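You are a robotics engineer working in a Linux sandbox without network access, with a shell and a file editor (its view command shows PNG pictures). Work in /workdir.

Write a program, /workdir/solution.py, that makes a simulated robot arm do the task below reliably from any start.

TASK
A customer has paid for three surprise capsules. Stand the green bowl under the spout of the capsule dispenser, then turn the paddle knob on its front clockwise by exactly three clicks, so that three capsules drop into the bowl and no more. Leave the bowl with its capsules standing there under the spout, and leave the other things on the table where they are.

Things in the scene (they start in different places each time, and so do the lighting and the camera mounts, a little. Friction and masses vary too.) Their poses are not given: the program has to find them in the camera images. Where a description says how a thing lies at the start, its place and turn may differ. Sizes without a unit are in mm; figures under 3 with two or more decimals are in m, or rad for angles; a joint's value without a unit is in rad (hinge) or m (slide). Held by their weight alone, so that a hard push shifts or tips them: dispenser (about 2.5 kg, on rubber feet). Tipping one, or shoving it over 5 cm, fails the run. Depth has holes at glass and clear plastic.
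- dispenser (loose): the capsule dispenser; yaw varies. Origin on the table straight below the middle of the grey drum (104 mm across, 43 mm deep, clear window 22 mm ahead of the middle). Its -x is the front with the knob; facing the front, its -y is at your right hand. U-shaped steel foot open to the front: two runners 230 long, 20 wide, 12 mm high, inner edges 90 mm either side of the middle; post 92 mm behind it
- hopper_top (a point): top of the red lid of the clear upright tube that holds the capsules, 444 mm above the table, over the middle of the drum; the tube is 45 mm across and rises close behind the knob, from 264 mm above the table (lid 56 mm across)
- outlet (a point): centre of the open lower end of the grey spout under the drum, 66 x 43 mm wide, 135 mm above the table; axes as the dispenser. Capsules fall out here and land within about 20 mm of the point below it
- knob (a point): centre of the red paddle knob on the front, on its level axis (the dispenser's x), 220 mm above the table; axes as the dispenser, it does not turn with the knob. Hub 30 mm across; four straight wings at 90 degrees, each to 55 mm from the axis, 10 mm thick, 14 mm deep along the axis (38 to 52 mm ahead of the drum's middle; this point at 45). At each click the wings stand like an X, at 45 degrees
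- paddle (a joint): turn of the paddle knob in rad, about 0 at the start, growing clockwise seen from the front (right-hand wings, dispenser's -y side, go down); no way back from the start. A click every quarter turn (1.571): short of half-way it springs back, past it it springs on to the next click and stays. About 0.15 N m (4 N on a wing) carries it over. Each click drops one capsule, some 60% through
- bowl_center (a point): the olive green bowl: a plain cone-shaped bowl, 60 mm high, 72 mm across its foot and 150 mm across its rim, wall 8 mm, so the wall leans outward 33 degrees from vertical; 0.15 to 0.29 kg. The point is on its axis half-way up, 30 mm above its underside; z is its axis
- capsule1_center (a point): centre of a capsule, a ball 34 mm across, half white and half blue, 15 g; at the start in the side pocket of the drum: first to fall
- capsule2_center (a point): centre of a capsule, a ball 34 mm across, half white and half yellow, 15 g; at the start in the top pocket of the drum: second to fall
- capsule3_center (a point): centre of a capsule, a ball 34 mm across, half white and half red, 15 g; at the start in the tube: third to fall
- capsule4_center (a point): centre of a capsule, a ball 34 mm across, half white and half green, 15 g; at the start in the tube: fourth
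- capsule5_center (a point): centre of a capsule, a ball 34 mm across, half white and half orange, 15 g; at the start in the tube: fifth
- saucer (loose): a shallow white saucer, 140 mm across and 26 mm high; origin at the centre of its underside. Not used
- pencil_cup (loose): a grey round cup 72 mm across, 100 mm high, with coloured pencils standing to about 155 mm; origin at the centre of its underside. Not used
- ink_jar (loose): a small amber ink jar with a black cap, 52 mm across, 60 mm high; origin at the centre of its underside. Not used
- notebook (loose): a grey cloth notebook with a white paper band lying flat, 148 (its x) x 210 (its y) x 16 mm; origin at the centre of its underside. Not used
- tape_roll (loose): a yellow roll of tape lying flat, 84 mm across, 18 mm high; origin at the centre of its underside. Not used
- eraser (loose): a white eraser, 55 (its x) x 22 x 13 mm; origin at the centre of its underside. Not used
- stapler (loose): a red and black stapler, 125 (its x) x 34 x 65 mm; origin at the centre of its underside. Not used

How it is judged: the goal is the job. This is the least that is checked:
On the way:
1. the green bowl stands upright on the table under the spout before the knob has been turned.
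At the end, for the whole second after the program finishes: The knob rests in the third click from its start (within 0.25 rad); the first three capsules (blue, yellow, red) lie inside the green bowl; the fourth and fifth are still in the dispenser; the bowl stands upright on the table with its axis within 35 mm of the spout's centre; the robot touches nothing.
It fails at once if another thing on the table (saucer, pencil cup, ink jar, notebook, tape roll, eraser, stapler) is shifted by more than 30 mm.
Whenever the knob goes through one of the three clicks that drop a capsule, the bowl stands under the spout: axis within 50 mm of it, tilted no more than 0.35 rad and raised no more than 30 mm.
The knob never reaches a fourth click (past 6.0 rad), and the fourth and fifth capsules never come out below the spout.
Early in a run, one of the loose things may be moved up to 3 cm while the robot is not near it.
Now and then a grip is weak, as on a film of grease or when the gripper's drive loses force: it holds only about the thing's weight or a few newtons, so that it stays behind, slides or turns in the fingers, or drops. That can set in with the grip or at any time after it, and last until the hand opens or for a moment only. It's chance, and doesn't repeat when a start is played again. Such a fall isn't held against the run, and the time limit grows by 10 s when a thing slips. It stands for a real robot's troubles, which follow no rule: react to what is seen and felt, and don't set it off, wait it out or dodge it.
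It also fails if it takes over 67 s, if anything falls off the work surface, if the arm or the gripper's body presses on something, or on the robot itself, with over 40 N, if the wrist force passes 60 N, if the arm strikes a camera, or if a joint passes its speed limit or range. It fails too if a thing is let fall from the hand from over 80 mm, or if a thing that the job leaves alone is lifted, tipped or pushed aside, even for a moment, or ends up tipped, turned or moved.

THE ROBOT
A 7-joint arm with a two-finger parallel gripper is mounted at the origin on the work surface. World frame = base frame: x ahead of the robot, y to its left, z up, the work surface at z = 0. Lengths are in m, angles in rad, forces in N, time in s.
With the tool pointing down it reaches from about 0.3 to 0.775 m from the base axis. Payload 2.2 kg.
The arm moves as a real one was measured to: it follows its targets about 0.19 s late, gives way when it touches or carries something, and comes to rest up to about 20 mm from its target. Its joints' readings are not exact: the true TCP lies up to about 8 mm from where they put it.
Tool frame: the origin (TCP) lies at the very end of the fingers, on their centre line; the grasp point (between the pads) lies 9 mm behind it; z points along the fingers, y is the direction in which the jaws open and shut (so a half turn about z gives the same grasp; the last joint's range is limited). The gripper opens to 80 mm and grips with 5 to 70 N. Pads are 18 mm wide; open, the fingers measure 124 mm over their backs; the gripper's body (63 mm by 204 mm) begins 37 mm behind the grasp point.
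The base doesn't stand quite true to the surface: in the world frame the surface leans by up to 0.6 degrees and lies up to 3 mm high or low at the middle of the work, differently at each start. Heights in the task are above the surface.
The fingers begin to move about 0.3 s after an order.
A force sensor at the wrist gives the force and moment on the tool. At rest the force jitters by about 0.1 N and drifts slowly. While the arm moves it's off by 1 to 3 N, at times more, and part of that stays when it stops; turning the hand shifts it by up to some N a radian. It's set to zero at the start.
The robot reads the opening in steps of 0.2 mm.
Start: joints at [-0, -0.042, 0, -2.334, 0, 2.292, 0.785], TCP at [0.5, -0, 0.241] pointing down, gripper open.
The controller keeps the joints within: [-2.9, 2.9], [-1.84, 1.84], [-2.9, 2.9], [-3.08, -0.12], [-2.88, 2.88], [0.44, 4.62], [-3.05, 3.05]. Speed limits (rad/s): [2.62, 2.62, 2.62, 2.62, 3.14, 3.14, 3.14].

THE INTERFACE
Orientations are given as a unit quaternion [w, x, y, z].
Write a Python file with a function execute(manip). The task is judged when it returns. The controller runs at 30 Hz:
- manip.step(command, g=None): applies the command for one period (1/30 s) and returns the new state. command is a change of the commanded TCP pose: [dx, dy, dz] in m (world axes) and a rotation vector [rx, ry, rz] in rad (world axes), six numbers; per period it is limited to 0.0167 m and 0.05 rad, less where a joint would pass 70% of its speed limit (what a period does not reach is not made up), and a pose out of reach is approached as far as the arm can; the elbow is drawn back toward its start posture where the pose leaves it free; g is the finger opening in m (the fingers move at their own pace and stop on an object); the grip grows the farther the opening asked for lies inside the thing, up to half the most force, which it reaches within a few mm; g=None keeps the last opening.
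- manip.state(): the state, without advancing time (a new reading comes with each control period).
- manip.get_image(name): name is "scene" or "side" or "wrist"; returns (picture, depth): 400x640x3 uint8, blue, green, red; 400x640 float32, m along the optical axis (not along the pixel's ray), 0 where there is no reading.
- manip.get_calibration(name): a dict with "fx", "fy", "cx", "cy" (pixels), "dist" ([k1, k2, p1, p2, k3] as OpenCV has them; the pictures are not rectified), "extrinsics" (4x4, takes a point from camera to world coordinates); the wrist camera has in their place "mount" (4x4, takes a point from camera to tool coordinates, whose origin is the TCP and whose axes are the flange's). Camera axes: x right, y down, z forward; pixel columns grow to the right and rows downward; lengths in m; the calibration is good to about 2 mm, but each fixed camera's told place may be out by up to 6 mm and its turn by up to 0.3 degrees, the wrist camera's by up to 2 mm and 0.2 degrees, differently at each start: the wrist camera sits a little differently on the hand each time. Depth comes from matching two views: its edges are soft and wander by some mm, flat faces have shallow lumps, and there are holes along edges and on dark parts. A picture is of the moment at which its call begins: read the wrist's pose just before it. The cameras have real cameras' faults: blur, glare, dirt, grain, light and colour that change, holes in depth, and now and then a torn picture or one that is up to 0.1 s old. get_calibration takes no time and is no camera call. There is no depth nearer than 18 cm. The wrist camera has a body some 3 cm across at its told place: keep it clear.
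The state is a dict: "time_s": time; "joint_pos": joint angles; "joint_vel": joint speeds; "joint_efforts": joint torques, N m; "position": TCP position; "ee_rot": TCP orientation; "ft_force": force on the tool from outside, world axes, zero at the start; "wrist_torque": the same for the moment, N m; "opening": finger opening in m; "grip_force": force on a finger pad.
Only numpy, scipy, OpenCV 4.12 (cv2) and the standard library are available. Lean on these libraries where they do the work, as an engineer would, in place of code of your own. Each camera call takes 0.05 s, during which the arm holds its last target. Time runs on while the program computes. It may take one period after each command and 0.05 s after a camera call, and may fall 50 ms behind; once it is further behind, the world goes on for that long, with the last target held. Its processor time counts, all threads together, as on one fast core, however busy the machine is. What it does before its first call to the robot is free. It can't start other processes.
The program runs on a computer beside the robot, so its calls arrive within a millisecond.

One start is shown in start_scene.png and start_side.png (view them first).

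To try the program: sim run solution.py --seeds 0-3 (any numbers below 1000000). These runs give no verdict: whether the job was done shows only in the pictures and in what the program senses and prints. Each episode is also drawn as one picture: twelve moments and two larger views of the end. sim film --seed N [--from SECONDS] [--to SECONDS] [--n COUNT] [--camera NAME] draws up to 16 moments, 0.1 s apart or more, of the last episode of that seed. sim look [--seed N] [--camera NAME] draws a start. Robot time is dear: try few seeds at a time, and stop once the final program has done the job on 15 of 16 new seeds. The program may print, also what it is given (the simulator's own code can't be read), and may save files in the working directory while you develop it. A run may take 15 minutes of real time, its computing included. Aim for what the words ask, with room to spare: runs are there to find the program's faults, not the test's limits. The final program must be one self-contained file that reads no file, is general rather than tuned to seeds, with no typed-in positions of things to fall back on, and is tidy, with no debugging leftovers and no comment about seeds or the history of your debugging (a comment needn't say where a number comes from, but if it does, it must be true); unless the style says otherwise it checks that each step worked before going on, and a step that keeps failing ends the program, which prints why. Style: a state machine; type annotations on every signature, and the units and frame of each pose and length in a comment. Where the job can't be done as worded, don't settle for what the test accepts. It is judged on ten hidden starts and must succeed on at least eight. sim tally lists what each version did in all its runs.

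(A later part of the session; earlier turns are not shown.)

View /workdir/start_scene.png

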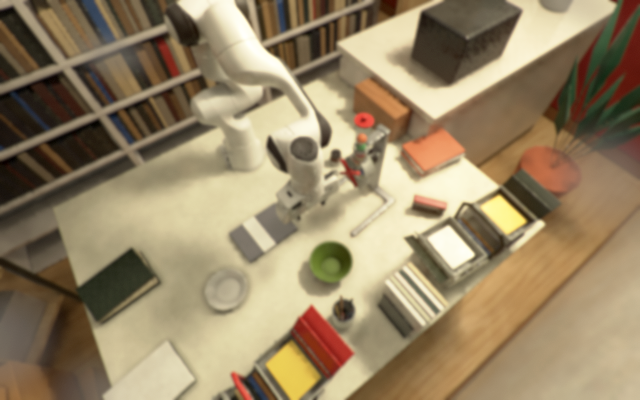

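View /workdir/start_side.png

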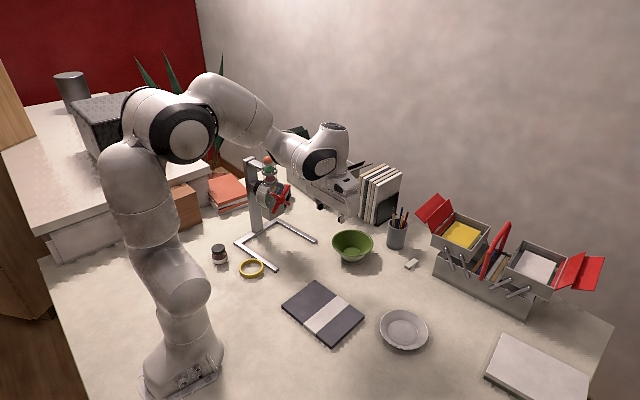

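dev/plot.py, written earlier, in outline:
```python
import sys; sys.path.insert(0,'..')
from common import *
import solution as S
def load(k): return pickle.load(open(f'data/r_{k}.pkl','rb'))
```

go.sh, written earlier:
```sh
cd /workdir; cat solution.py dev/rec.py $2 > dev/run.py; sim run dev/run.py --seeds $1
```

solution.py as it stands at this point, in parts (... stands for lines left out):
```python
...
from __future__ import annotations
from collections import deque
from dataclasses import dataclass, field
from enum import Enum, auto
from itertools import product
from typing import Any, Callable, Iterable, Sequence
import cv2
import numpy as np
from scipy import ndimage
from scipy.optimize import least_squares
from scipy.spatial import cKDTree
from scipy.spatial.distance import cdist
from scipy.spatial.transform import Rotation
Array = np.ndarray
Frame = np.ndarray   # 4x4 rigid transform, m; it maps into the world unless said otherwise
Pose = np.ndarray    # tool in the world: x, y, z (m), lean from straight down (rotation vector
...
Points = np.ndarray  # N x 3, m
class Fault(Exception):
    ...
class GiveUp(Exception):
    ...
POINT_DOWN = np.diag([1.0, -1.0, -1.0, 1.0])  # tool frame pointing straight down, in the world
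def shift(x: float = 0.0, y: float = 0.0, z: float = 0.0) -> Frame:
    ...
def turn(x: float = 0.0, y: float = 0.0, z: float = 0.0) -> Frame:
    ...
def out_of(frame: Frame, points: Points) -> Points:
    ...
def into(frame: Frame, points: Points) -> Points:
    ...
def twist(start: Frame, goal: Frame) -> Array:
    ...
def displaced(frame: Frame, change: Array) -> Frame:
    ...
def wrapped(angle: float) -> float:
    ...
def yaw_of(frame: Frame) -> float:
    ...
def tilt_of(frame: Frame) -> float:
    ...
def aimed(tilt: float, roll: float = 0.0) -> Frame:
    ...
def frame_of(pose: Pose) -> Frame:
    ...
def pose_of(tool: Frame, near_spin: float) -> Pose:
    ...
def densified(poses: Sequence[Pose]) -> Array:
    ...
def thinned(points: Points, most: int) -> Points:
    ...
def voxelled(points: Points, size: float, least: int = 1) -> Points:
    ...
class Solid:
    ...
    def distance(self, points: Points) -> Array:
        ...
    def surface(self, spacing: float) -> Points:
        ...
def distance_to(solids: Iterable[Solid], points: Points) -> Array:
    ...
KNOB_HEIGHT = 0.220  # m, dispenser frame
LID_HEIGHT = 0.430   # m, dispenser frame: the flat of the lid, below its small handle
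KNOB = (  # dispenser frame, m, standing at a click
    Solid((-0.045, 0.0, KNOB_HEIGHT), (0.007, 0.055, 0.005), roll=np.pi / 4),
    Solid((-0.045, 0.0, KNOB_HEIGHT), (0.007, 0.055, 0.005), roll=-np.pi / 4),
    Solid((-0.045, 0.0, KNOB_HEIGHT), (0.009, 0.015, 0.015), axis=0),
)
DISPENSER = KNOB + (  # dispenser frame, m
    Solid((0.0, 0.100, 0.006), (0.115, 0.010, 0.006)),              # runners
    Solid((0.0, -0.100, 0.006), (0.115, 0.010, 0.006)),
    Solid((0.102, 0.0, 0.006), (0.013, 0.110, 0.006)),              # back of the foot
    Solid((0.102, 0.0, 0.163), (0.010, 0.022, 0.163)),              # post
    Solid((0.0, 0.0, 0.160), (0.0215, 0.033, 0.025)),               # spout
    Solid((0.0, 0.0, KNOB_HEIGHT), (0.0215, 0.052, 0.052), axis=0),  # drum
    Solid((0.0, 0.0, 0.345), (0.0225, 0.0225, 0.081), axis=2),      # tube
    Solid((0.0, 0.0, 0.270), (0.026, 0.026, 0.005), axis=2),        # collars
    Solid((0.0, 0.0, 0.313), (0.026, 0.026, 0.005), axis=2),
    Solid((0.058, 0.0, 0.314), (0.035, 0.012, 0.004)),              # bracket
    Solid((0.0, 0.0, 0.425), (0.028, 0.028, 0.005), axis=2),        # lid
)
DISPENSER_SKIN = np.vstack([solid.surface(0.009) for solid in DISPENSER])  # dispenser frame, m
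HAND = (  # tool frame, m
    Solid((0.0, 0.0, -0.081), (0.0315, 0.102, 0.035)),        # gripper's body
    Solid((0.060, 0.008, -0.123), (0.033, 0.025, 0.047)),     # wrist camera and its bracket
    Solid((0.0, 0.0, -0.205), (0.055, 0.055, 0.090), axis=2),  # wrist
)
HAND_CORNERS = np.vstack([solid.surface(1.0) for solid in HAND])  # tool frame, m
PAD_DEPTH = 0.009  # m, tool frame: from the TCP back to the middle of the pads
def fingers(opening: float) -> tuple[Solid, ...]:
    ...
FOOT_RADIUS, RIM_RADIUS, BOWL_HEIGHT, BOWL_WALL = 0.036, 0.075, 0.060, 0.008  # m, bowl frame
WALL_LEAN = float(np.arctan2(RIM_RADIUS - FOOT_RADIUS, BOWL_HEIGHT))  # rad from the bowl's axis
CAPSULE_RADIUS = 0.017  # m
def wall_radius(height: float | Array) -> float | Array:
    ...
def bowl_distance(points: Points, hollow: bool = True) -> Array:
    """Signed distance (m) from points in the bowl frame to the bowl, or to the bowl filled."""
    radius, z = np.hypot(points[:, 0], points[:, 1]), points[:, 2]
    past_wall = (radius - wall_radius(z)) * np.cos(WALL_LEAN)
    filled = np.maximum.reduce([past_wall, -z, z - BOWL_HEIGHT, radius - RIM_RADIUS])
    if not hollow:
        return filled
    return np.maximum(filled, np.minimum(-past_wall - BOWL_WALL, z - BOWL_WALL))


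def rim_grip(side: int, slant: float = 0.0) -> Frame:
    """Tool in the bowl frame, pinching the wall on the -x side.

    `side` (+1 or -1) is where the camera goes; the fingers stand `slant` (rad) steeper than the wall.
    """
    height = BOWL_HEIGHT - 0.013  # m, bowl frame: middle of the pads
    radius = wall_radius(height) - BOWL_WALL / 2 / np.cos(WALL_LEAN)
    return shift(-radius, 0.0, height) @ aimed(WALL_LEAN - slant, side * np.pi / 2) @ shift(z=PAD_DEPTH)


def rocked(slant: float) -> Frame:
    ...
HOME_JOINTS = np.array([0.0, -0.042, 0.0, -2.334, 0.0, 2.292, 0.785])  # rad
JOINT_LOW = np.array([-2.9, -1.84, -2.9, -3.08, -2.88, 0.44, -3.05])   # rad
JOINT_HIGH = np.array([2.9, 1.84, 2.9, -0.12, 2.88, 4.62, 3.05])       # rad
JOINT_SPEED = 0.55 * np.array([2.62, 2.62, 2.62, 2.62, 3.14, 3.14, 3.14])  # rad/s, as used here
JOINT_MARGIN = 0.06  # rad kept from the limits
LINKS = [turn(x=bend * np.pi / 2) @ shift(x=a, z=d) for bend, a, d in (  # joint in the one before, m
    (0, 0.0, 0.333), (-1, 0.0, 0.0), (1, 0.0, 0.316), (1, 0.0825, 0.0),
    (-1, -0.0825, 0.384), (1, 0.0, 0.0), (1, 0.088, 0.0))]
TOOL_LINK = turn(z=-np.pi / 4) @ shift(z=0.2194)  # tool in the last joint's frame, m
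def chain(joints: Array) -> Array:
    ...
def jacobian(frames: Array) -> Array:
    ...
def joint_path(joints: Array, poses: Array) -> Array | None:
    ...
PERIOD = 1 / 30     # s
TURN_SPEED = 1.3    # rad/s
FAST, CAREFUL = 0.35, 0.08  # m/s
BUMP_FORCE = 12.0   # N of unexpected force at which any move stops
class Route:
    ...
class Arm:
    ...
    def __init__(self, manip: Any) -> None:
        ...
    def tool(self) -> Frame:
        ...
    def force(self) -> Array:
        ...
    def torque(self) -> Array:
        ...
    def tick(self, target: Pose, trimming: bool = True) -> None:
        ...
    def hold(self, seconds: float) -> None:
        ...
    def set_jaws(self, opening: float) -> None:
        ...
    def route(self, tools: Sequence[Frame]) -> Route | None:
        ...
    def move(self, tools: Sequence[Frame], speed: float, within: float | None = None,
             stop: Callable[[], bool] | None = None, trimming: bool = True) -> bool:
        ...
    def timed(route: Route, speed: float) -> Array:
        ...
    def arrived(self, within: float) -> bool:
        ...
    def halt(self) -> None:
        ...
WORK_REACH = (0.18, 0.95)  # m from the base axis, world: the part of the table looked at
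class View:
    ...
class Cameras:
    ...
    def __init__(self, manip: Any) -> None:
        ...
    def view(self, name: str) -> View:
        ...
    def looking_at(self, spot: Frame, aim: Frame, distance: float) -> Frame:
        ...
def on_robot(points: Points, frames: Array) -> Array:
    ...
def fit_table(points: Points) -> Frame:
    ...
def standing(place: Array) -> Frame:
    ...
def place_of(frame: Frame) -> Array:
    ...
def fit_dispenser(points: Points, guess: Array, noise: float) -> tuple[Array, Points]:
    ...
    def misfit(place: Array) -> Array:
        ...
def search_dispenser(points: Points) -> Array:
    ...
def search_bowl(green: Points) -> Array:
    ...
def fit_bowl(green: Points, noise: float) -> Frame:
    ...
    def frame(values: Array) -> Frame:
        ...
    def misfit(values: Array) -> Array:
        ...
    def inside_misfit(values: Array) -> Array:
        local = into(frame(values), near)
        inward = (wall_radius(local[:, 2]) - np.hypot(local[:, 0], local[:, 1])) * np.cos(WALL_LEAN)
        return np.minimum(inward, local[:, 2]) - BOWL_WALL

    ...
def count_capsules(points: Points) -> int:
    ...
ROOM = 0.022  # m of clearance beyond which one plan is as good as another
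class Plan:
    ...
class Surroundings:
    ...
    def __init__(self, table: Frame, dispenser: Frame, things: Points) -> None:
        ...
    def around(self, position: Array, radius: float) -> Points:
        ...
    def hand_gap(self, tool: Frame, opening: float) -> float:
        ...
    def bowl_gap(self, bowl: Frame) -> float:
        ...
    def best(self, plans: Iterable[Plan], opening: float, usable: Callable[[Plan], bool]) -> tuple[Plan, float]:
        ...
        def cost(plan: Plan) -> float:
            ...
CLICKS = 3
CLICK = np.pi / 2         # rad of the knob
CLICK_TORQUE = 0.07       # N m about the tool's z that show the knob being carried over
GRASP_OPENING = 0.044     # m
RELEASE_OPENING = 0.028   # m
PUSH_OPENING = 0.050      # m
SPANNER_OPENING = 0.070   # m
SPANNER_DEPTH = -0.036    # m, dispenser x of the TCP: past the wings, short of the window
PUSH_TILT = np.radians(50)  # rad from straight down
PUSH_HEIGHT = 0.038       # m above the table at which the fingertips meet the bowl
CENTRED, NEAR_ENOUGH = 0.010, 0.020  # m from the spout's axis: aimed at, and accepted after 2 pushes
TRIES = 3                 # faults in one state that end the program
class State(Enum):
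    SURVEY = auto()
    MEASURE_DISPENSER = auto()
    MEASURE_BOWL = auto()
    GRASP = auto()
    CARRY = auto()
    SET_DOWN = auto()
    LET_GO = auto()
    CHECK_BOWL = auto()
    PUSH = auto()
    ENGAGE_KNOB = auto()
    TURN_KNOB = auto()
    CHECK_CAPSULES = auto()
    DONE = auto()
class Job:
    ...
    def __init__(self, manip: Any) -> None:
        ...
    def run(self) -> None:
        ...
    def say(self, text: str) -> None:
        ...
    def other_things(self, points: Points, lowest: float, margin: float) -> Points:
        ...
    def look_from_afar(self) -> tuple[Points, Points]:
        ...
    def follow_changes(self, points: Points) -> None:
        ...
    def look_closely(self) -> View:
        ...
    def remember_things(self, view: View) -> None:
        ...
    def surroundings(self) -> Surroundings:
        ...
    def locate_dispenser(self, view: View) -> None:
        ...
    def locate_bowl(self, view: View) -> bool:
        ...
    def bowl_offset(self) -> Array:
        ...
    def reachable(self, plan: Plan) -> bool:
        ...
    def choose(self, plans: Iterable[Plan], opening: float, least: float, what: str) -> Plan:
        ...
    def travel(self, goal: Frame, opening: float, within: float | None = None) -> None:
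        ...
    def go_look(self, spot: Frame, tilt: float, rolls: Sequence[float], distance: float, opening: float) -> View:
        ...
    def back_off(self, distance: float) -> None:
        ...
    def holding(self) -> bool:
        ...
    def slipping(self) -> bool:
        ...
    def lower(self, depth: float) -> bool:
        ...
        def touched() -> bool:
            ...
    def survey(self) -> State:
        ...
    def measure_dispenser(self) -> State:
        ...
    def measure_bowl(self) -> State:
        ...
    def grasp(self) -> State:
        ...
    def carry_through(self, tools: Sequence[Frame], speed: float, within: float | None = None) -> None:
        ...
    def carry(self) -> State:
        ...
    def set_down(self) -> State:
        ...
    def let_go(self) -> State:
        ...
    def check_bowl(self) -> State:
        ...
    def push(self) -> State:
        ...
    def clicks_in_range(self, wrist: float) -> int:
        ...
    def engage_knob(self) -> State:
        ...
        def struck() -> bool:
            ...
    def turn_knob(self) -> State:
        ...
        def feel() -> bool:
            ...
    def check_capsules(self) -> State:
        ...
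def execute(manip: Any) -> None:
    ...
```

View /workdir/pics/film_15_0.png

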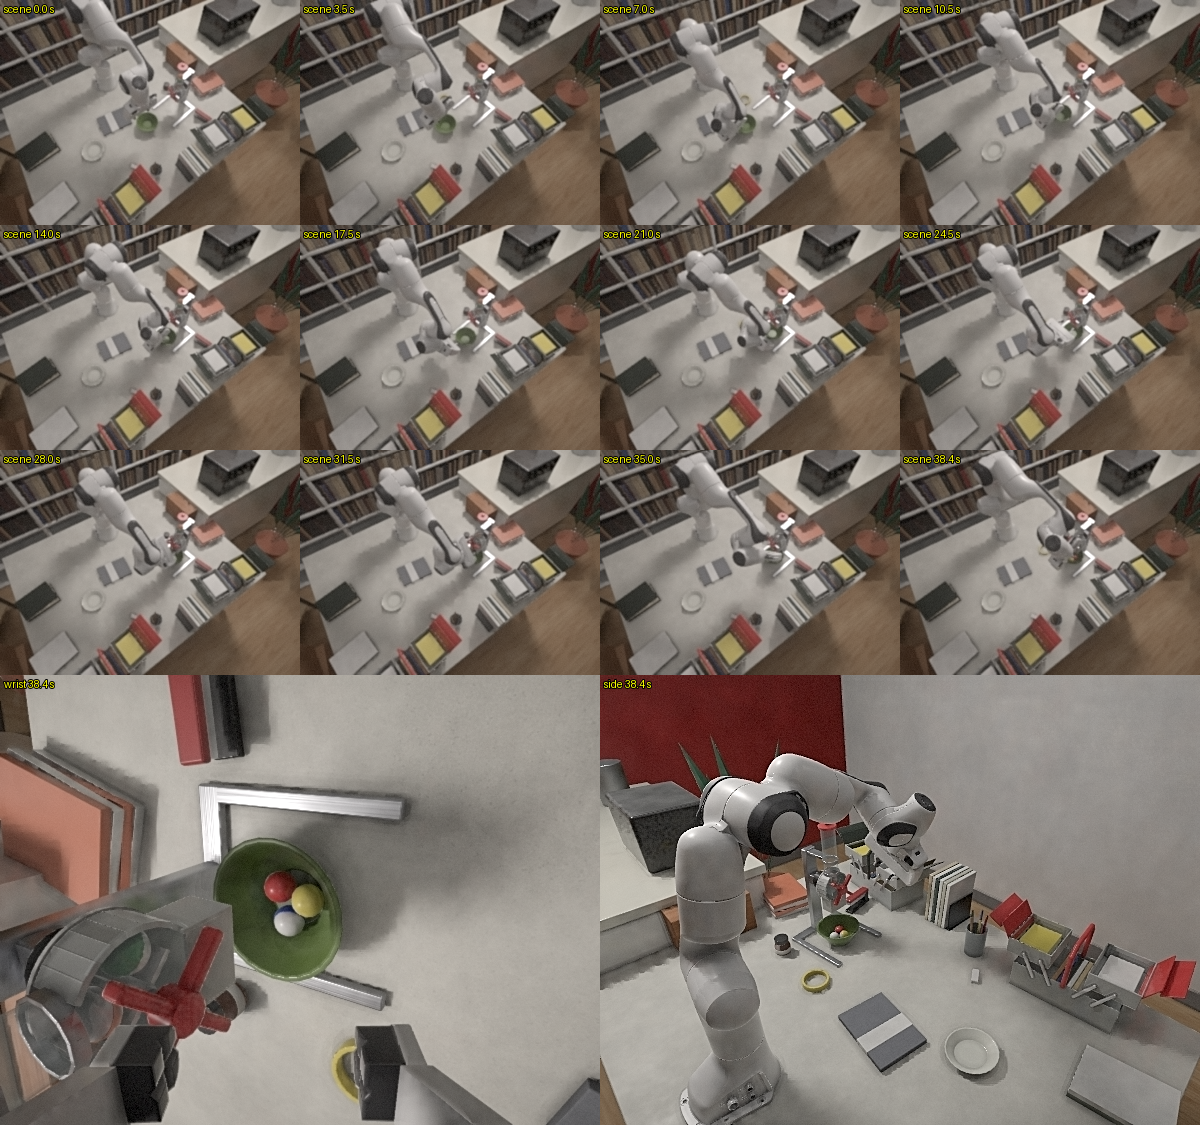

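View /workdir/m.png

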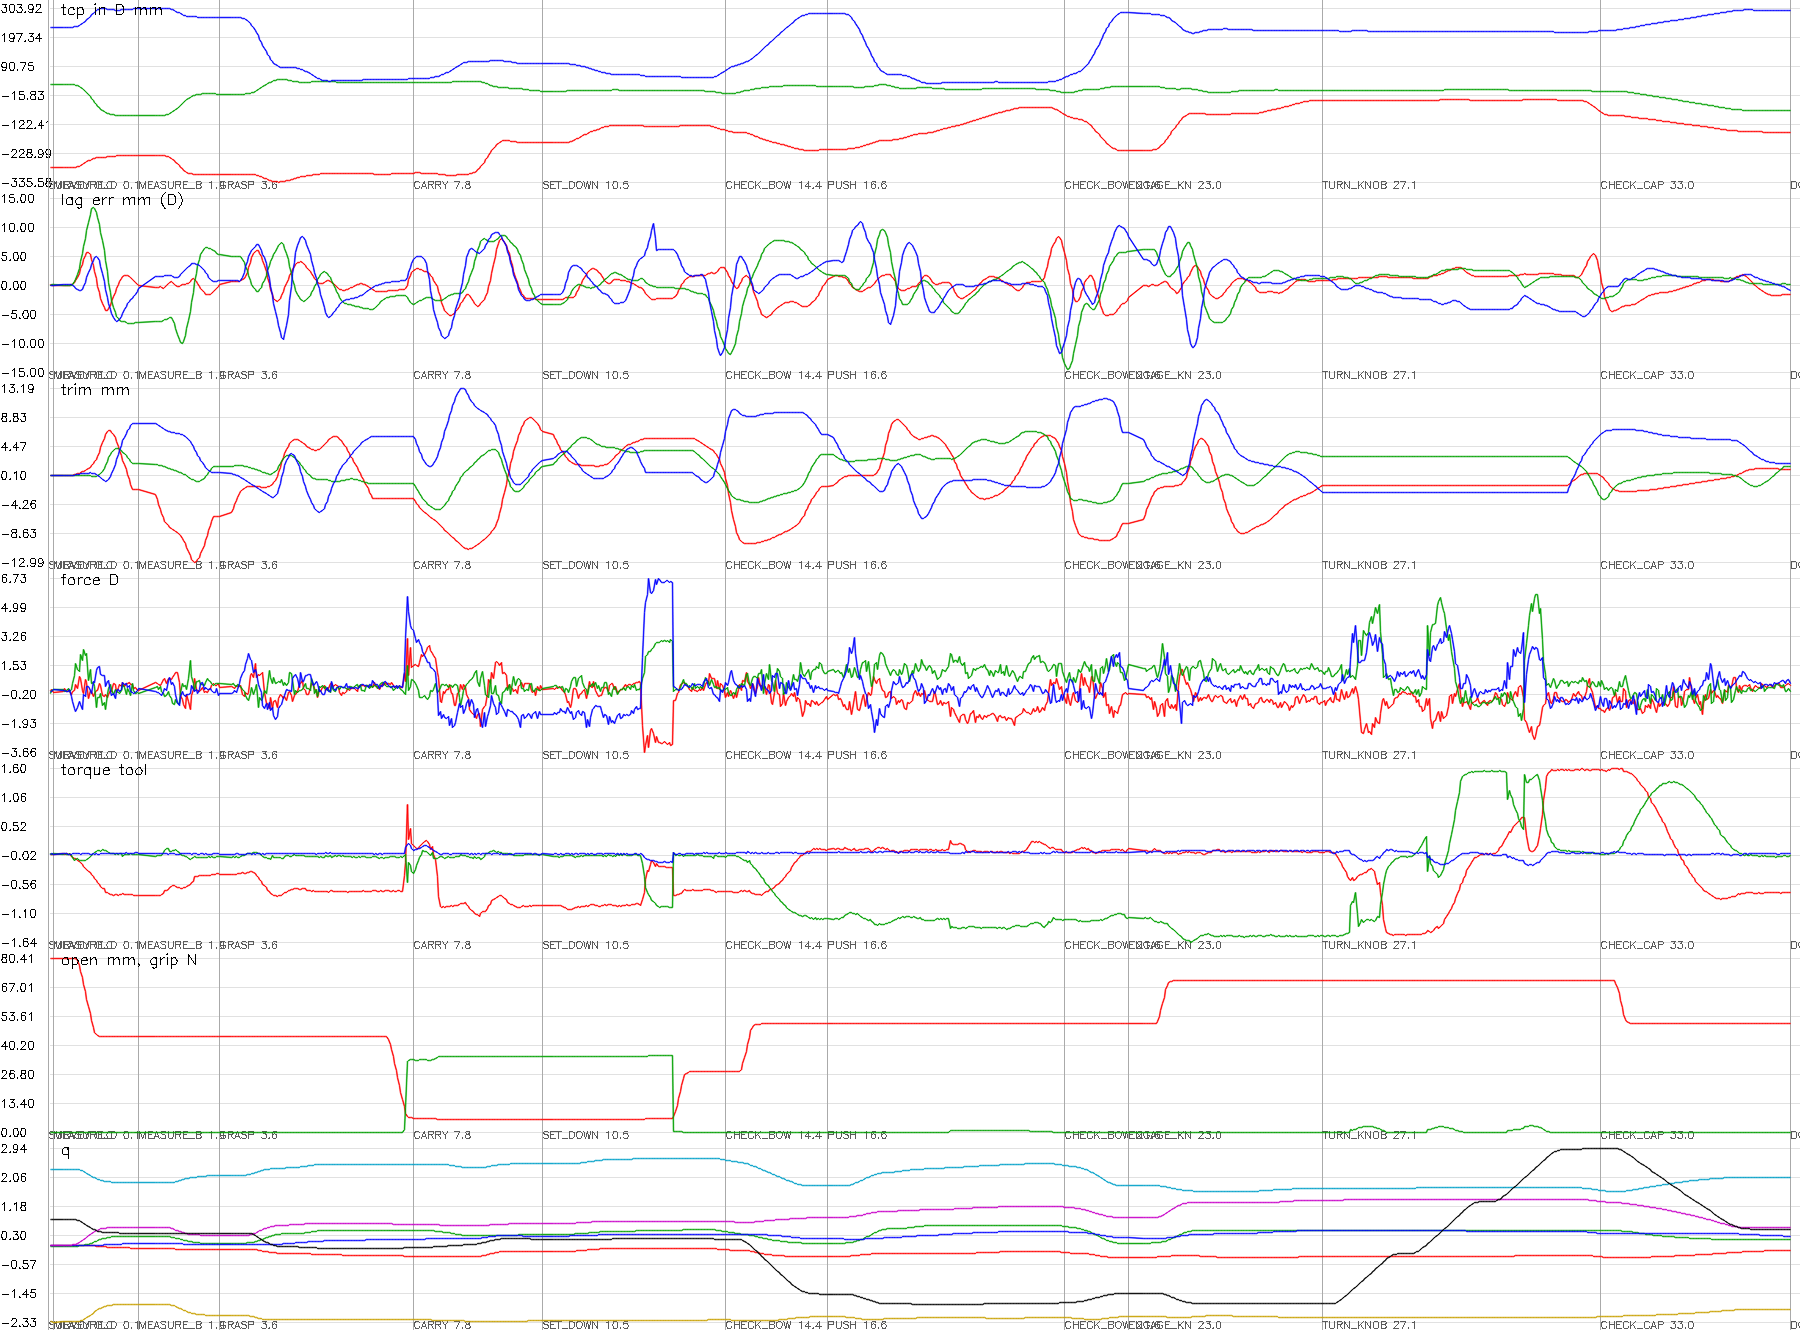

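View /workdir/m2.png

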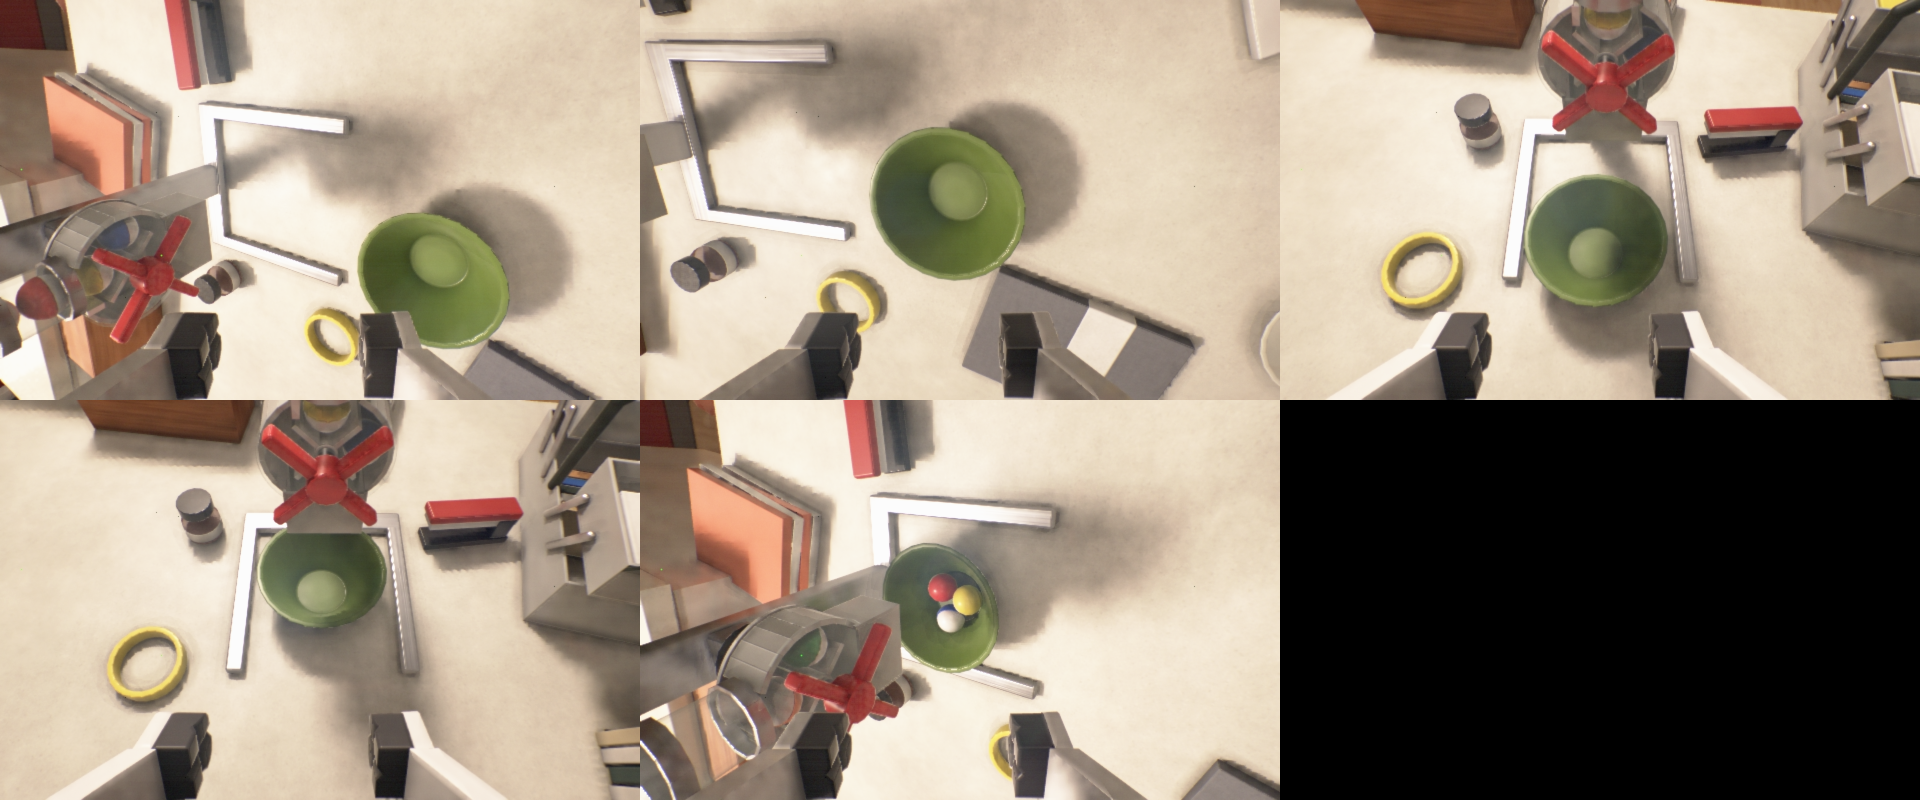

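```bash
cd /workdir/dev; cat > z.py <<'E'
from plot import *
o=load(sys.argv[1]);t0,t1,st=map(float,sys.argv[2:5])
for l in o['log'][::int(st)]:
    s=l[2]
    if t0<=s['time_s']<=t1:
        D=l[5];Rm=R.from_quat(s['ee_rot'],scalar_first=True)
        print(f"{s['time_s']:.2f}",(S.into(D,s['position'])*1e3).round(1),(S.into(D,l[3][:3])*1e3).round(1),'F',(s['ft_force']@D[:3,:3]).round(1),'T',Rm.inv().apply(s['wrist_torque']).round(2),f"op {s['opening']*1e3:.1f} {s['grip_force']:.1f} q7 {np.degrees(s['joint_pos'][6]):.0f} tilt {180-np.degrees(np.arccos(Rm.as_matrix()[2,2])):.1f}")
E
python3 z.py 1454 11.8 14 3; python3 z.py 1454 26.5 33 2
```

```bash
cd /workdir/dev; python3 - <<'E'
s=open('../solution.py').read()
s=s.replace("np.minimum(-past_wall - BOWL_WALL, z - BOWL_WALL))","np.minimum(-past_wall - BOWL_WALL * np.cos(WALL_LEAN), z - BOWL_WALL))")
s=s.replace("radius = wall_radius(height) - BOWL_WALL / 2 / np.cos(WALL_LEAN)","radius = wall_radius(height) - BOWL_WALL / 2")
s=s.replace('''        inward = (wall_radius(local[:, 2]) - np.hypot(local[:, 0], local[:, 1])) * np.cos(WALL_LEAN)
        return np.minimum(inward, local[:, 2]) - BOWL_WALL''','''        inward = wall_radius(local[:, 2]) - BOWL_WALL - np.hypot(local[:, 0], local[:, 1])
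        return np.minimum(inward * np.cos(WALL_LEAN), local[:, 2] - BOWL_WALL)''')
open('../solution.py','w').write(s)
E
time sh go.sh 9-11
```

```text
11.86 [-135.3    1.1   61. ] [-132.5   -0.1   60.5] F [ 0.2  0.5 -1.5] T [-0.96 -0.04  0.  ] op 5.9 34.9 q7 10 tilt 27.2
11.96 [-132.2    1.9   58.1] [-132.5   -0.1   60.5] F [ 0.4 -0.3 -1.9] T [-0.94 -0.03  0.  ] op 5.9 34.9 q7 10 tilt 27.1
12.06 [-131.5    2.1   57.4] [-132.5   -0.1   60.5] F [ 0.3  0.2 -1.8] T [-0.95 -0.05 -0.  ] op 5.9 34.9 q7 11 tilt 27.1
12.16 [-131.7    1.7   57.5] [-132.5   -0.1   58.9] F [ 0.   0.1 -1.6] T [-0.98 -0.02  0.01] op 5.9 34.9 q7 11 tilt 27.0
12.26 [-131.8    1.3   57.6] [-132.5   -0.    55.2] F [ 0.3  0.1 -1.5] T [-0.96 -0.02 -0.  ] op 5.9 34.9 q7 11 tilt 27.0
12.36 [-132.1    0.9   57.7] [-132.5   -0.    51.2] F [ 0.3  0.1 -1.4] T [-0.95 -0.02 -0.  ] op 5.9 34.9 q7 11 tilt 27.0
12.46 [-132.4    0.7   57. ] [-132.5    0.    47.2] F [ 0.4  0.4 -1.1] T [-0.93 -0.01  0.  ] op 5.9 34.9 q7 11 tilt 27.0
12.56 [-132.8    0.9   54.7] [-132.5    0.    43.2] F [ 0.5  0.1 -1.1] T [-0.94 -0.02 -0.  ] op 5.9 34.9 q7 11 tilt 26.9
12.66 [-133.5    0.7   51.4] [-132.4    0.    39.2] F [-3.6  1.   4.7] T [-0.72 -0.42 -0.06] op 5.9 34.9 q7 11 tilt 26.8
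12.76 [-134.4    0.    49.8] [-132.5    0.    43.2] F [-3.3  2.3  6.8] T [-0.33 -0.76 -0.1 ] op 6.1 35.2 q7 11 tilt 26.9
12.86 [-134.9   -0.3   49.1] [-132.5    0.    43.2] F [-2.5  2.5  6. ] T [-0.16 -0.88 -0.12] op 6.1 35.4 q7 11 tilt 26.9
12.96 [-134.8   -0.5   49.2] [-132.5    0.    43.2] F [-3.1  2.8  6.7] T [-0.23 -0.98 -0.15] op 6.1 35.3 q7 11 tilt 26.9
13.06 [-134.8   -0.5   49.3] [-132.5    0.    43.2] F [-3.1  2.9  6.5] T [-0.24 -0.98 -0.15] op 6.1 35.3 q7 11 tilt 26.9
13.16 [-134.8   -0.5   49.3] [-132.5    0.    43.2] F [-3.2  2.9  6.6] T [-0.24 -0.98 -0.15] op 6.1 35.3 q7 11 tilt 26.9
13.26 [-134.7   -0.5   49.3] [-132.5    0.    43.2] F [-3.2  2.9  6.5] T [-0.25 -1.   -0.15] op 6.1 35.3 q7 11 tilt 26.9
13.36 [-133.8   -0.6   48.5] [-132.5    0.    43.2] F [-0.2  0.1  0.1] T [-0.75 -0.02 -0.  ] op 12.3 0.2 q7 11 tilt 27.0
13.46 [-132.4   -0.6   46.6] [-132.5    0.    43.2] F [0.4 0.3 0.1] T [-0.74 -0.01 -0.  ] op 21.7 0.2 q7 11 tilt 27.0
13.56 [-131.4   -0.7   45.2] [-132.5    0.    43.2] F [0.3 0.4 0.3] T [-0.67 -0.03  0.01] op 27.2 0.0 q7 11 tilt 27.1
13.66 [-131.    -1.    44.7] [-132.5    0.    43.2] F [-0.1  0.2  0.3] T [-0.68 -0.02  0.  ] op 28.0 0.0 q7 11 tilt 27.1
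13.76 [-130.9   -1.3   44.8] [-132.7    0.    43.6] F [-0.   0.1  0.3] T [-0.68 -0.02  0.  ] op 28.0 0.0 q7 11 tilt 27.1
13.86 [-130.8   -1.5   44.9] [-134.5    0.    47.2] F [0.  0.3 0.4] T [-0.68 -0.03  0.01] op 28.0 0.0 q7 11 tilt 27.1
13.96 [-131.2   -1.7   45. ] [-138.3    0.    54.5] F [0.3 0.8 0.7] T [-0.67 -0.04  0.01] op 28.0 0.0 q7 11 tilt 27.2
26.54 [-47.1   0.9 221.8] [-40.7   0.  220.2] F [-0.4  1.   0.1] T [ 0.05 -1.53  0.06] op 69.9 0.0 q7 -102 tilt 86.3
26.61 [-44.3   0.8 221.8] [-38.1   0.  220.1] F [-0.6  1.3  0.4] T [ 0.04 -1.54  0.06] op 69.9 0.0 q7 -102 tilt 86.4
26.68 [-41.6   0.8 221.8] [-36.5   0.  220. ] F [-0.2  1.3  0.1] T [ 0.05 -1.53  0.06] op 69.9 0.0 q7 -102 tilt 86.4
26.74 [-39.1   0.8 221.8] [-36.   0. 220.] F [-0.7  1.4  0.1] T [ 0.03 -1.53  0.06] op 69.9 0.0 q7 -102 tilt 86.4
26.81 [-37.    0.9 221.8] [-36.   0. 220.] F [-0.6  1.3  0.1] T [ 0.03 -1.52  0.05] op 69.9 0.0 q7 -102 tilt 86.4
26.88 [-35.7   1.1 221.7] [-36.   0. 220.] F [-0.5  1.4  0.2] T [ 0.06 -1.52  0.06] op 69.9 0.0 q7 -102 tilt 86.3
26.94 [-35.3   1.2 221.7] [-36.   0. 220.] F [-0.3  1.3  0.2] T [ 0.05 -1.54  0.06] op 69.9 0.0 q7 -102 tilt 86.3
27.01 [-35.3   1.2 221.6] [-36.   0. 220.] F [-0.8  1.1  0.2] T [ 0.03 -1.53  0.06] op 69.9 0.0 q7 -102 tilt 86.3
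27.07 [-35.3   1.1 221.5] [-36.   0. 220.] F [-0.7  1.1  0.1] T [ 0.04 -1.52  0.06] op 69.9 0.0 q7 -102 tilt 86.3
27.14 [-35.3   1.1 221.3] [-36.   0. 220.] F [-0.9  1.2  0.1] T [ 0.04 -1.53  0.06] op 69.9 0.0 q7 -102 tilt 86.3
27.21 [-35.3   1.2 221. ] [-36.   0. 220.] F [-0.6  1.4  0.2] T [ 0.05 -1.52  0.07] op 69.9 0.0 q7 -102 tilt 86.3
27.27 [-35.2   1.2 220.6] [-36.   0. 220.] F [-0.7  0.8  0.2] T [ 0.03 -1.51  0.04] op 69.9 0.0 q7 -102 tilt 86.4
27.34 [-35.1   1.3 220.1] [-36.   0. 220.] F [-0.1  1.   0.2] T [ 0.   -1.52  0.02] op 69.9 0.0 q7 -101 tilt 86.5
27.41 [-34.9   1.4 219.5] [-36.   0. 220.] F [-0.5  1.2  0.4] T [-0.07 -1.53  0.04] op 69.9 0.0 q7 -98 tilt 86.5
27.48 [-34.9   1.4 219.3] [-36.   0. 220.] F [0.1 1.5 0.6] T [-0.17 -1.51  0.05] op 69.9 0.0 q7 -94 tilt 86.6
27.54 [-34.9   1.4 219.2] [-36.   0. 220.] F [-0.5  0.8  0.4] T [-0.28 -1.49  0.07] op 69.9 0.0 q7 -90 tilt 86.6
27.61 [-34.9   1.2 219.3] [-36.   0. 220.] F [-0.4  1.   0.8] T [-0.41 -1.47  0.06] op 69.9 0.0 q7 -85 tilt 86.6
27.68 [-34.9   1.1 219.4] [-36.   0. 220.] F [-0.2  0.8  1.8] T [-0.49 -0.96  0.01] op 69.9 1.0 q7 -80 tilt 86.6
27.74 [-34.8   0.6 219.7] [-36.   0. 220.] F [-0.2  0.9  2.9] T [-0.5  -0.9  -0.01] op 69.9 1.0 q7 -76 tilt 86.7
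27.81 [-34.8   0.2 220. ] [-36.   0. 220.] F [-0.2  1.5  2.4] T [-0.42 -1.1  -0.06] op 69.9 1.7 q7 -71 tilt 86.8
27.88 [-34.8   0.4 219.8] [-36.   0. 220.] F [-1.8  3.   1.7] T [-0.38 -1.28 -0.11] op 69.9 2.2 q7 -66 tilt 86.8
27.94 [-34.7   0.6 219.7] [-36.   0. 220.] F [-2.6  3.6  1.8] T [-0.36 -1.28 -0.13] op 69.9 2.5 q7 -61 tilt 86.8
28.01 [-34.7   0.8 219.5] [-36.   0. 220.] F [-2.   3.3  2.3] T [-0.34 -1.21 -0.13] op 70.1 2.6 q7 -56 tilt 86.8
28.07 [-34.7   1.1 219.3] [-36.   0. 220.] F [-2.5  4.   3.5] T [-0.28 -1.23 -0.13] op 70.1 2.5 q7 -51 tilt 86.8
28.14 [-34.7   1.3 219. ] [-36.   0. 220.] F [-1.9  4.   2.7] T [-0.28 -1.24 -0.12] op 70.1 2.3 q7 -46 tilt 86.8
28.21 [-34.7   1.6 218.8] [-36.   0. 220.] F [-1.6  4.9  3.3] T [-0.42 -1.23 -0.07] op 70.1 1.9 q7 -41 tilt 86.8
28.27 [-34.6   1.8 218.7] [-36.   0. 220.] F [-1.9  5.2  3.2] T [-0.52 -1.17 -0.08] op 70.1 1.8 q7 -36 tilt 86.8
28.34 [-34.6   1.9 218.6] [-36.   0. 220.] F [-0.6  2.1  2.7] T [-0.95 -0.72 -0.02] op 70.1 0.9 q7 -31 tilt 86.8
28.41 [-34.6   1.9 218.6] [-36.   0. 220.] F [-0.9  0.9  1.6] T [-1.39 -0.39  0.05] op 69.9 0.1 q7 -26 tilt 86.8
28.48 [-34.6   1.8 218.2] [-36.   0. 220.] F [-1.1  0.7  0.9] T [-1.48 -0.24  0.07] op 69.9 0.0 q7 -22 tilt 86.7
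28.54 [-34.7   1.7 217.9] [-36.   0. 220.] F [-0.9  0.3  0.8] T [-1.49 -0.17  0.08] op 69.9 0.0 q7 -18 tilt 86.7
28.61 [-34.7   1.6 217.8] [-36.   0. 220.] F [-0.5  0.   0.5] T [-1.5  -0.1   0.05] op 69.9 0.0 q7 -16 tilt 86.7
28.68 [-34.7   1.6 217.8] [-36.   0. 220.] F [-0.4 -0.1  1.2] T [-1.5  -0.07  0.05] op 69.9 0.0 q7 -15 tilt 86.7
28.74 [-34.7   1.5 217.8] [-36.   0. 220.] F [-0.2  0.2  1.1] T [-1.5  -0.05  0.05] op 69.9 0.0 q7 -15 tilt 86.6
28.81 [-34.7   1.5 217.7] [-36.   0. 220.] F [-0.1 -0.   1.1] T [-1.5  -0.05  0.04] op 69.9 0.0 q7 -15 tilt 86.6
28.88 [-34.8   1.4 217.7] [-36.   0. 220.] F [-0.2  0.2  0.9] T [-1.5  -0.07  0.05] op 69.9 0.0 q7 -15 tilt 86.6
28.94 [-34.8   1.4 217.7] [-36.   0. 220.] F [-0.2 -0.   1.2] T [-1.5  -0.05  0.04] op 69.9 0.0 q7 -15 tilt 86.6
29.01 [-34.8   1.4 217.6] [-36.   0. 220.] F [-0.3 -0.1  1.2] T [-1.49 -0.03  0.01] op 69.9 0.0 q7 -14 tilt 86.6
29.07 [-34.8   1.4 217.6] [-36.   0. 220.] F [-0.7 -0.3  1. ] T [-1.51  0.02  0.02] op 69.9 0.0 q7 -12 tilt 86.6
29.14 [-34.8   1.4 217.6] [-36.   0. 220.] F [-0.9 -0.4  1.1] T [-1.49  0.11  0.03] op 69.9 0.0 q7 -9 tilt 86.6
29.21 [-34.8   1.3 217.6] [-36.   0. 220.] F [-1.3  0.2  0.9] T [-1.48  0.2   0.03] op 69.9 0.0 q7 -5 tilt 86.6
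29.27 [-34.8   1.3 217.5] [-36.   0. 220.] F [-0.5  0.1  1. ] T [-1.46  0.33  0.03] op 69.9 0.0 q7 -0 tilt 86.6
29.34 [-34.7   1.4 217.5] [-36.   0. 220.] F [-0.5  2.1  1.8] T [-1.44 -0.03 -0.05] op 69.9 0.9 q7 5 tilt 86.6
29.41 [-34.5   1.6 217.3] [-36.   0. 220.] F [-2.3  3.9  2.6] T [-1.44 -0.24 -0.1 ] op 69.9 1.6 q7 9 tilt 86.6
29.48 [-34.4   1.9 217.1] [-36.   0. 220.] F [-1.8  4.   2.4] T [-1.37 -0.34 -0.16] op 69.9 2.0 q7 14 tilt 86.6
29.54 [-34.2   2.2 216.9] [-36.   0. 220.] F [-1.2  5.3  2.8] T [-1.38 -0.43 -0.18] op 69.9 2.3 q7 19 tilt 86.6
29.61 [-34.1   2.5 216.7] [-36.   0. 220.] F [-1.2  5.2  2.8] T [-1.34 -0.37 -0.2 ] op 69.9 2.4 q7 24 tilt 86.6
29.68 [-33.8   2.6 216.7] [-36.   0. 220.] F [-1.6  4.6  3.5] T [-1.22 -0.19 -0.19] op 69.9 2.3 q7 29 tilt 86.6
29.74 [-33.6   2.6 216.9] [-36.   0. 220.] F [-1.   3.   3.7] T [-1.11  0.07 -0.17] op 69.9 2.0 q7 34 tilt 86.5
29.81 [-33.3   2.7 217.2] [-36.   0. 220.] F [-0.2  2.4  3.4] T [-1.01  0.36 -0.12] op 69.9 1.6 q7 39 tilt 86.5
29.88 [-33.1   2.7 217.3] [-36.   0. 220.] F [-0.2  1.3  2.3] T [-0.9   0.65 -0.09] op 69.9 1.2 q7 44 tilt 86.5
29.94 [-33.    2.8 217.2] [-36.   0. 220.] F [0.  0.1 1.5] T [-0.74  0.99 -0.05] op 69.9 0.6 q7 49 tilt 86.4
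30.01 [-33.    2.8 216.9] [-36.   0. 220.] F [-0.2 -0.8  0.1] T [-0.57  1.35 -0.  ] op 69.9 0.1 q7 54 tilt 86.4
30.07 [-33.3   2.8 216.4] [-36.   0. 220.] F [-0.7 -0.7  0.4] T [-0.45  1.45  0.02] op 69.9 0.0 q7 59 tilt 86.3
30.14 [-33.8   2.7 216.1] [-36.   0. 220.] F [-0.6 -0.3  1. ] T [-0.3   1.48  0.01] op 69.9 0.0 q7 64 tilt 86.3
30.21 [-34.2   2.6 215.8] [-36.   0. 220.] F [-1.1 -0.3  0.3] T [-0.2   1.52  0.03] op 69.9 0.0 q7 69 tilt 86.2
30.27 [-34.4   2.6 215.7] [-36.   0. 220.] F [-0.7 -0.9  0. ] T [-0.1   1.53  0.03] op 69.9 0.0 q7 72 tilt 86.2
30.34 [-34.5   2.6 215.7] [-36.   0. 220.] F [-0.6 -0.9 -0.2] T [-0.06  1.53  0.03] op 69.9 0.0 q7 74 tilt 86.2
30.41 [-34.5   2.6 215.7] [-36.   0. 220.] F [-0.7 -0.9 -0.1] T [-0.03  1.54  0.02] op 69.9 0.0 q7 75 tilt 86.2
30.48 [-34.5   2.6 215.7] [-36.   0. 220.] F [-0.7 -0.7 -0.2] T [-0.01  1.54  0.01] op 69.9 0.0 q7 75 tilt 86.2
30.54 [-34.5   2.6 215.7] [-36.   0. 220.] F [-0.7 -0.8  0.1] T [0.01 1.54 0.  ] op 69.9 0.0 q7 76 tilt 86.2
30.61 [-34.5   2.6 215.7] [-36.   0. 220.] F [-0.7 -0.8 -0. ] T [-0.01  1.54 -0.  ] op 69.9 0.0 q7 76 tilt 86.2
30.68 [-34.5   2.6 215.7] [-36.   0. 220.] F [-0.7 -0.7  0. ] T [-0.    1.55 -0.01] op 69.9 0.0 q7 76 tilt 86.2
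30.74 [-34.5   2.6 215.7] [-36.   0. 220.] F [-0.1 -0.4  0.1] T [ 0.    1.54 -0.03] op 69.9 0.0 q7 77 tilt 86.2
30.81 [-34.5   2.6 215.7] [-36.   0. 220.] F [-0.5 -0.5  0.2] T [ 0.07  1.54 -0.04] op 69.9 0.0 q7 78 tilt 86.2
30.88 [-34.5   2.6 215.7] [-36.   0. 220.] F [-0.5 -0.2  0.1] T [ 0.14  1.53 -0.02] op 69.9 0.0 q7 82 tilt 86.2
30.94 [-34.5   2.6 215.7] [-36.   0. 220.] F [-0.9 -0.1  0.6] T [ 0.25  1.53 -0.01] op 69.9 0.0 q7 86 tilt 86.2
31.01 [-34.5   2.6 215.7] [-36.   0. 220.] F [-0.1 -0.8  1.7] T [ 0.35  1.02 -0.06] op 69.9 0.8 q7 90 tilt 86.2
31.07 [-34.4   2.4 215.9] [-36.   0. 220.] F [-0.4 -0.1  1.4] T [ 0.4   1.1  -0.05] op 69.9 0.7 q7 95 tilt 86.2
31.14 [-34.4   2.  216.2] [-36.   0. 220.] F [-0.3 -0.7  2.4] T [ 0.51  0.91 -0.07] op 69.9 1.0 q7 100 tilt 86.2
31.21 [-34.3   1.4 216.7] [-36.   0. 220.] F [-0.3 -1.1  2.6] T [ 0.59  0.76 -0.1 ] op 69.9 1.2 q7 105 tilt 86.2
31.27 [-34.2   0.6 217.4] [-36.   0. 220.] F [ 0.3 -1.4  2.2] T [ 0.64  0.59 -0.12] op 69.9 1.3 q7 110 tilt 86.2
31.34 [-34.2  -0.2 218. ] [-36.   0. 220.] F [-0.4 -1.   3.5] T [ 0.67  0.45 -0.12] op 69.9 1.5 q7 115 tilt 86.2
31.41 [-34.1  -0.3 218. ] [-36.   0. 220.] F [-1.9  2.8  0.9] T [ 0.35  1.33 -0.19] op 70.1 2.5 q7 120 tilt 86.2
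31.48 [-34.2   0.  217.7] [-36.   0. 220.] F [-2.5  4.5  2.1] T [ 0.06  1.38 -0.2 ] op 70.1 2.8 q7 125 tilt 86.2
31.54 [-34.2   0.4 217.4] [-36.   0. 220.] F [-2.6  4.7  2.7] T [ 0.05  1.4  -0.21] op 70.1 2.8 q7 129 tilt 86.2
31.61 [-34.1   0.8 217. ] [-36.   0. 220.] F [-2.7  5.8  2.6] T [ 0.1   1.47 -0.18] op 70.1 2.7 q7 134 tilt 86.2
31.68 [-34.1   1.2 216.7] [-36.   0. 220.] F [-2.1  4.6  1.9] T [ 0.34  1.37 -0.16] op 70.1 2.3 q7 139 tilt 86.2
31.74 [-34.    1.3 216.6] [-36.   0. 220.] F [-1.   3.1  2. ] T [ 0.74  0.99 -0.09] op 70.1 1.4 q7 144 tilt 86.1
31.81 [-34.    1.3 216.5] [-36.   0. 220.] F [-0.8  0.9  0.6] T [ 1.24  0.61 -0.02] op 70.1 0.5 q7 149 tilt 86.1
31.88 [-34.    1.4 216.2] [-36.   0. 220.] F [-0.1  0.4 -0.6] T [1.52 0.35 0.03] op 70.1 0.0 q7 154 tilt 86.1
31.94 [-34.    1.4 215.9] [-36.   0. 220.] F [-0.7  0.4 -1. ] T [1.56 0.22 0.04] op 69.9 0.0 q7 159 tilt 86.1
32.01 [-34.1   1.4 215.7] [-36.   0. 220.] F [-0.1  0.6 -0.4] T [1.55 0.14 0.05] op 69.9 0.0 q7 162 tilt 86.0
32.08 [-34.2   1.4 215.5] [-36.   0. 220.] F [-0.4  0.2 -0.5] T [1.56 0.09 0.04] op 69.9 0.0 q7 164 tilt 86.0
32.14 [-34.3   1.4 215.5] [-36.   0. 220.] F [-0.6  0.6 -0.4] T [1.56 0.07 0.03] op 69.9 0.0 q7 165 tilt 86.0
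32.21 [-34.3   1.4 215.4] [-36.   0. 220.] F [-0.6  0.5 -0.6] T [1.56 0.07 0.03] op 69.9 0.0 q7 166 tilt 86.0
32.27 [-34.4   1.4 215.4] [-36.   0. 220.] F [-0.6  0.5 -0.8] T [1.55 0.05 0.02] op 69.9 0.0 q7 166 tilt 86.0
32.34 [-34.4   1.4 215.4] [-36.5   0.  220. ] F [-0.6  0.5 -0.7] T [1.56 0.05 0.02] op 69.9 0.0 q7 166 tilt 86.0
32.41 [-34.4   1.4 215.4] [-38.7   0.  220.1] F [-0.2  0.5 -0.6] T [1.56 0.05 0.02] op 69.9 0.0 q7 166 tilt 86.0
32.48 [-34.7   1.3 215.3] [-42.8   0.  220.3] F [-0.2  0.5 -0.4] T [1.57 0.05 0.01] op 69.9 0.0 q7 166 tilt 86.0
32.54 [-35.6   1.1 215. ] [-48.7   0.  220.6] F [-0.2  0.6 -0.5] T [1.56 0.05 0.01] op 69.9 0.0 q7 167 tilt 85.9
32.61 [-37.6   0.4 214.8] [-56.4   0.  221. ] F [-0.5  0.8 -0.6] T [1.6  0.05 0.01] op 69.9 0.0 q7 167 tilt 85.9
32.67 [-41.   -0.3 215.2] [-65.5   0.  221.5] F [-0.   0.6 -0.5] T [1.57 0.01 0.02] op 69.9 0.0 q7 167 tilt 86.0
32.74 [-46.4  -0.8 216. ] [-73.2   0.  221.9] F [ 0.7  0.2 -0.4] T [1.56 0.01 0.02] op 69.9 0.0 q7 168 tilt 86.2
32.81 [-53.9  -1.2 217. ] [-79.1   0.  222.2] F [-0.1  0.6 -0.6] T [1.58 0.02 0.02] op 69.9 0.0 q7 168 tilt 86.3
32.88 [-62.9  -1.6 218.3] [-83.2   0.  222.4] F [-1.   0.3 -1.2] T [1.57 0.01 0.01] op 69.9 0.0 q7 168 tilt 86.4
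32.94 [-72.   -2.  219.6] [-85.5   0.  222.5] F [-1.1  0.6 -1. ] T [1.57 0.   0.01] op 69.9 0.0 q7 168 tilt 86.5
```

```text
seed 9: ran (20.32 s, 0.51 s of it while the program computed)
  peaks (forces smoothed over 0.04 s; joint_speed as a share of its limit): {'wrist_N': 5.8, 'joint_speed': 0.55}
  printed:
      0.0 s  SURVEY
      0.1 s  MEASURE_DISPENSER
      2.2 s  MEASURE_BOWL
      3.9 s  GRASP
      7.5 s  CARRY
     10.1 s  SET_DOWN
     14.2 s  CHECK_BOWL
     16.8 s    the bowl is 101 mm short of the spout and 6 mm to its left
     16.8 s  PUSH
     16.8 s    fault: there is no room to push the bowl
     16.8 s  CHECK_BOWL
     18.1 s    the bowl is 100 mm short of the spout and 6 mm to its left
     18.1 s  PUSH
     18.1 s    fault: there is no room to push the bowl
     18.1 s  CHECK_BOWL
     18.9 s    the bowl is 100 mm short of the spout and 6 mm to its left
     18.9 s  PUSH
     18.9 s  stopped PUSH failed 3 times: there is no room to push the bowl
    disp [0.502 0.279 2.313] file 6237
seed 10: ran (43.29 s, 0.81 s of it while the program computed)
  peaks (forces smoothed over 0.04 s; joint_speed as a share of its limit): {'wrist_N': 12.98, 'joint_speed': 0.57}
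  printed:
      0.0 s  SURVEY
      0.1 s  MEASURE_DISPENSER
      2.0 s  MEASURE_BOWL
      5.0 s  GRASP
      9.1 s  CARRY
     13.4 s  SET_DOWN
     18.8 s  CHECK_BOWL
     21.5 s    the bowl is 69 mm short of the spout and -14 mm to its left
     21.5 s  PUSH
     26.1 s  CHECK_BOWL
     28.5 s    the bowl is 7 mm short of the spout and -0 mm to its left
     28.5 s  ENGAGE_KNOB
     28.5 s    only 10 mm of room to reach the knob
     32.4 s  TURN_KNOB
     34.1 s    quarter turn against 0.19 N m
     35.9 s    quarter turn against 0.22 N m
     37.6 s    quarter turn against 0.20 N m
     38.3 s  CHECK_CAPSULES
     41.8 s    3 clicks felt, 3 capsules in the bowl, 7 mm off the spout
     41.8 s  DONE
    disp [0.476 0.272 1.015] file 2013
seed 11: ran (47.15 s, 0.68 s of it while the program computed)
  peaks (forces smoothed over 0.04 s; joint_speed as a share of its limit): {'wrist_N': 17.0, 'joint_speed': 0.55}
  printed:
      0.0 s  SURVEY
      0.1 s  MEASURE_DISPENSER
      1.6 s  MEASURE_BOWL
      4.1 s  GRASP
      8.2 s  CARRY
     11.4 s  SET_DOWN
     11.4 s    only -2 mm of room to set the bowl down
     16.9 s  CHECK_BOWL
     19.6 s    the bowl is 33 mm short of the spout and -1 mm to its left
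     19.6 s  PUSH
     19.6 s    only 7 mm of room to push the bowl
     23.6 s  CHECK_BOWL
     26.0 s    the bowl is 12 mm short of the spout and -4 mm to its left
     26.0 s  PUSH
     26.0 s    only 6 mm of room to push the bowl
     29.5 s  CHECK_BOWL
     32.0 s    the bowl is 11 mm short of the spout and -3 mm to its left
     32.0 s  ENGAGE_KNOB
     35.9 s  TURN_KNOB
     37.6 s    quarter turn against 0.20 N m
     39.4 s    quarter turn against 0.23 N m
     41.1 s    quarter turn against 0.22 N m
     41.8 s  CHECK_CAPSULES
     45.7 s    3 clicks felt, 3 capsules in the bowl, 11 mm off the spout
     45.7 s  DONE
    disp [0.416 0.189 1.227] file 1631
seed 9 drawn, picture: /workdir/pics/film_18_9.png
seed 10 drawn, picture: /workdir/pics/film_18_10.png
seed 11 drawn, picture: /workdir/pics/film_18_11.png
3 run

real	2m55.618s
user	0m0.064s
sys	0m0.041s
```

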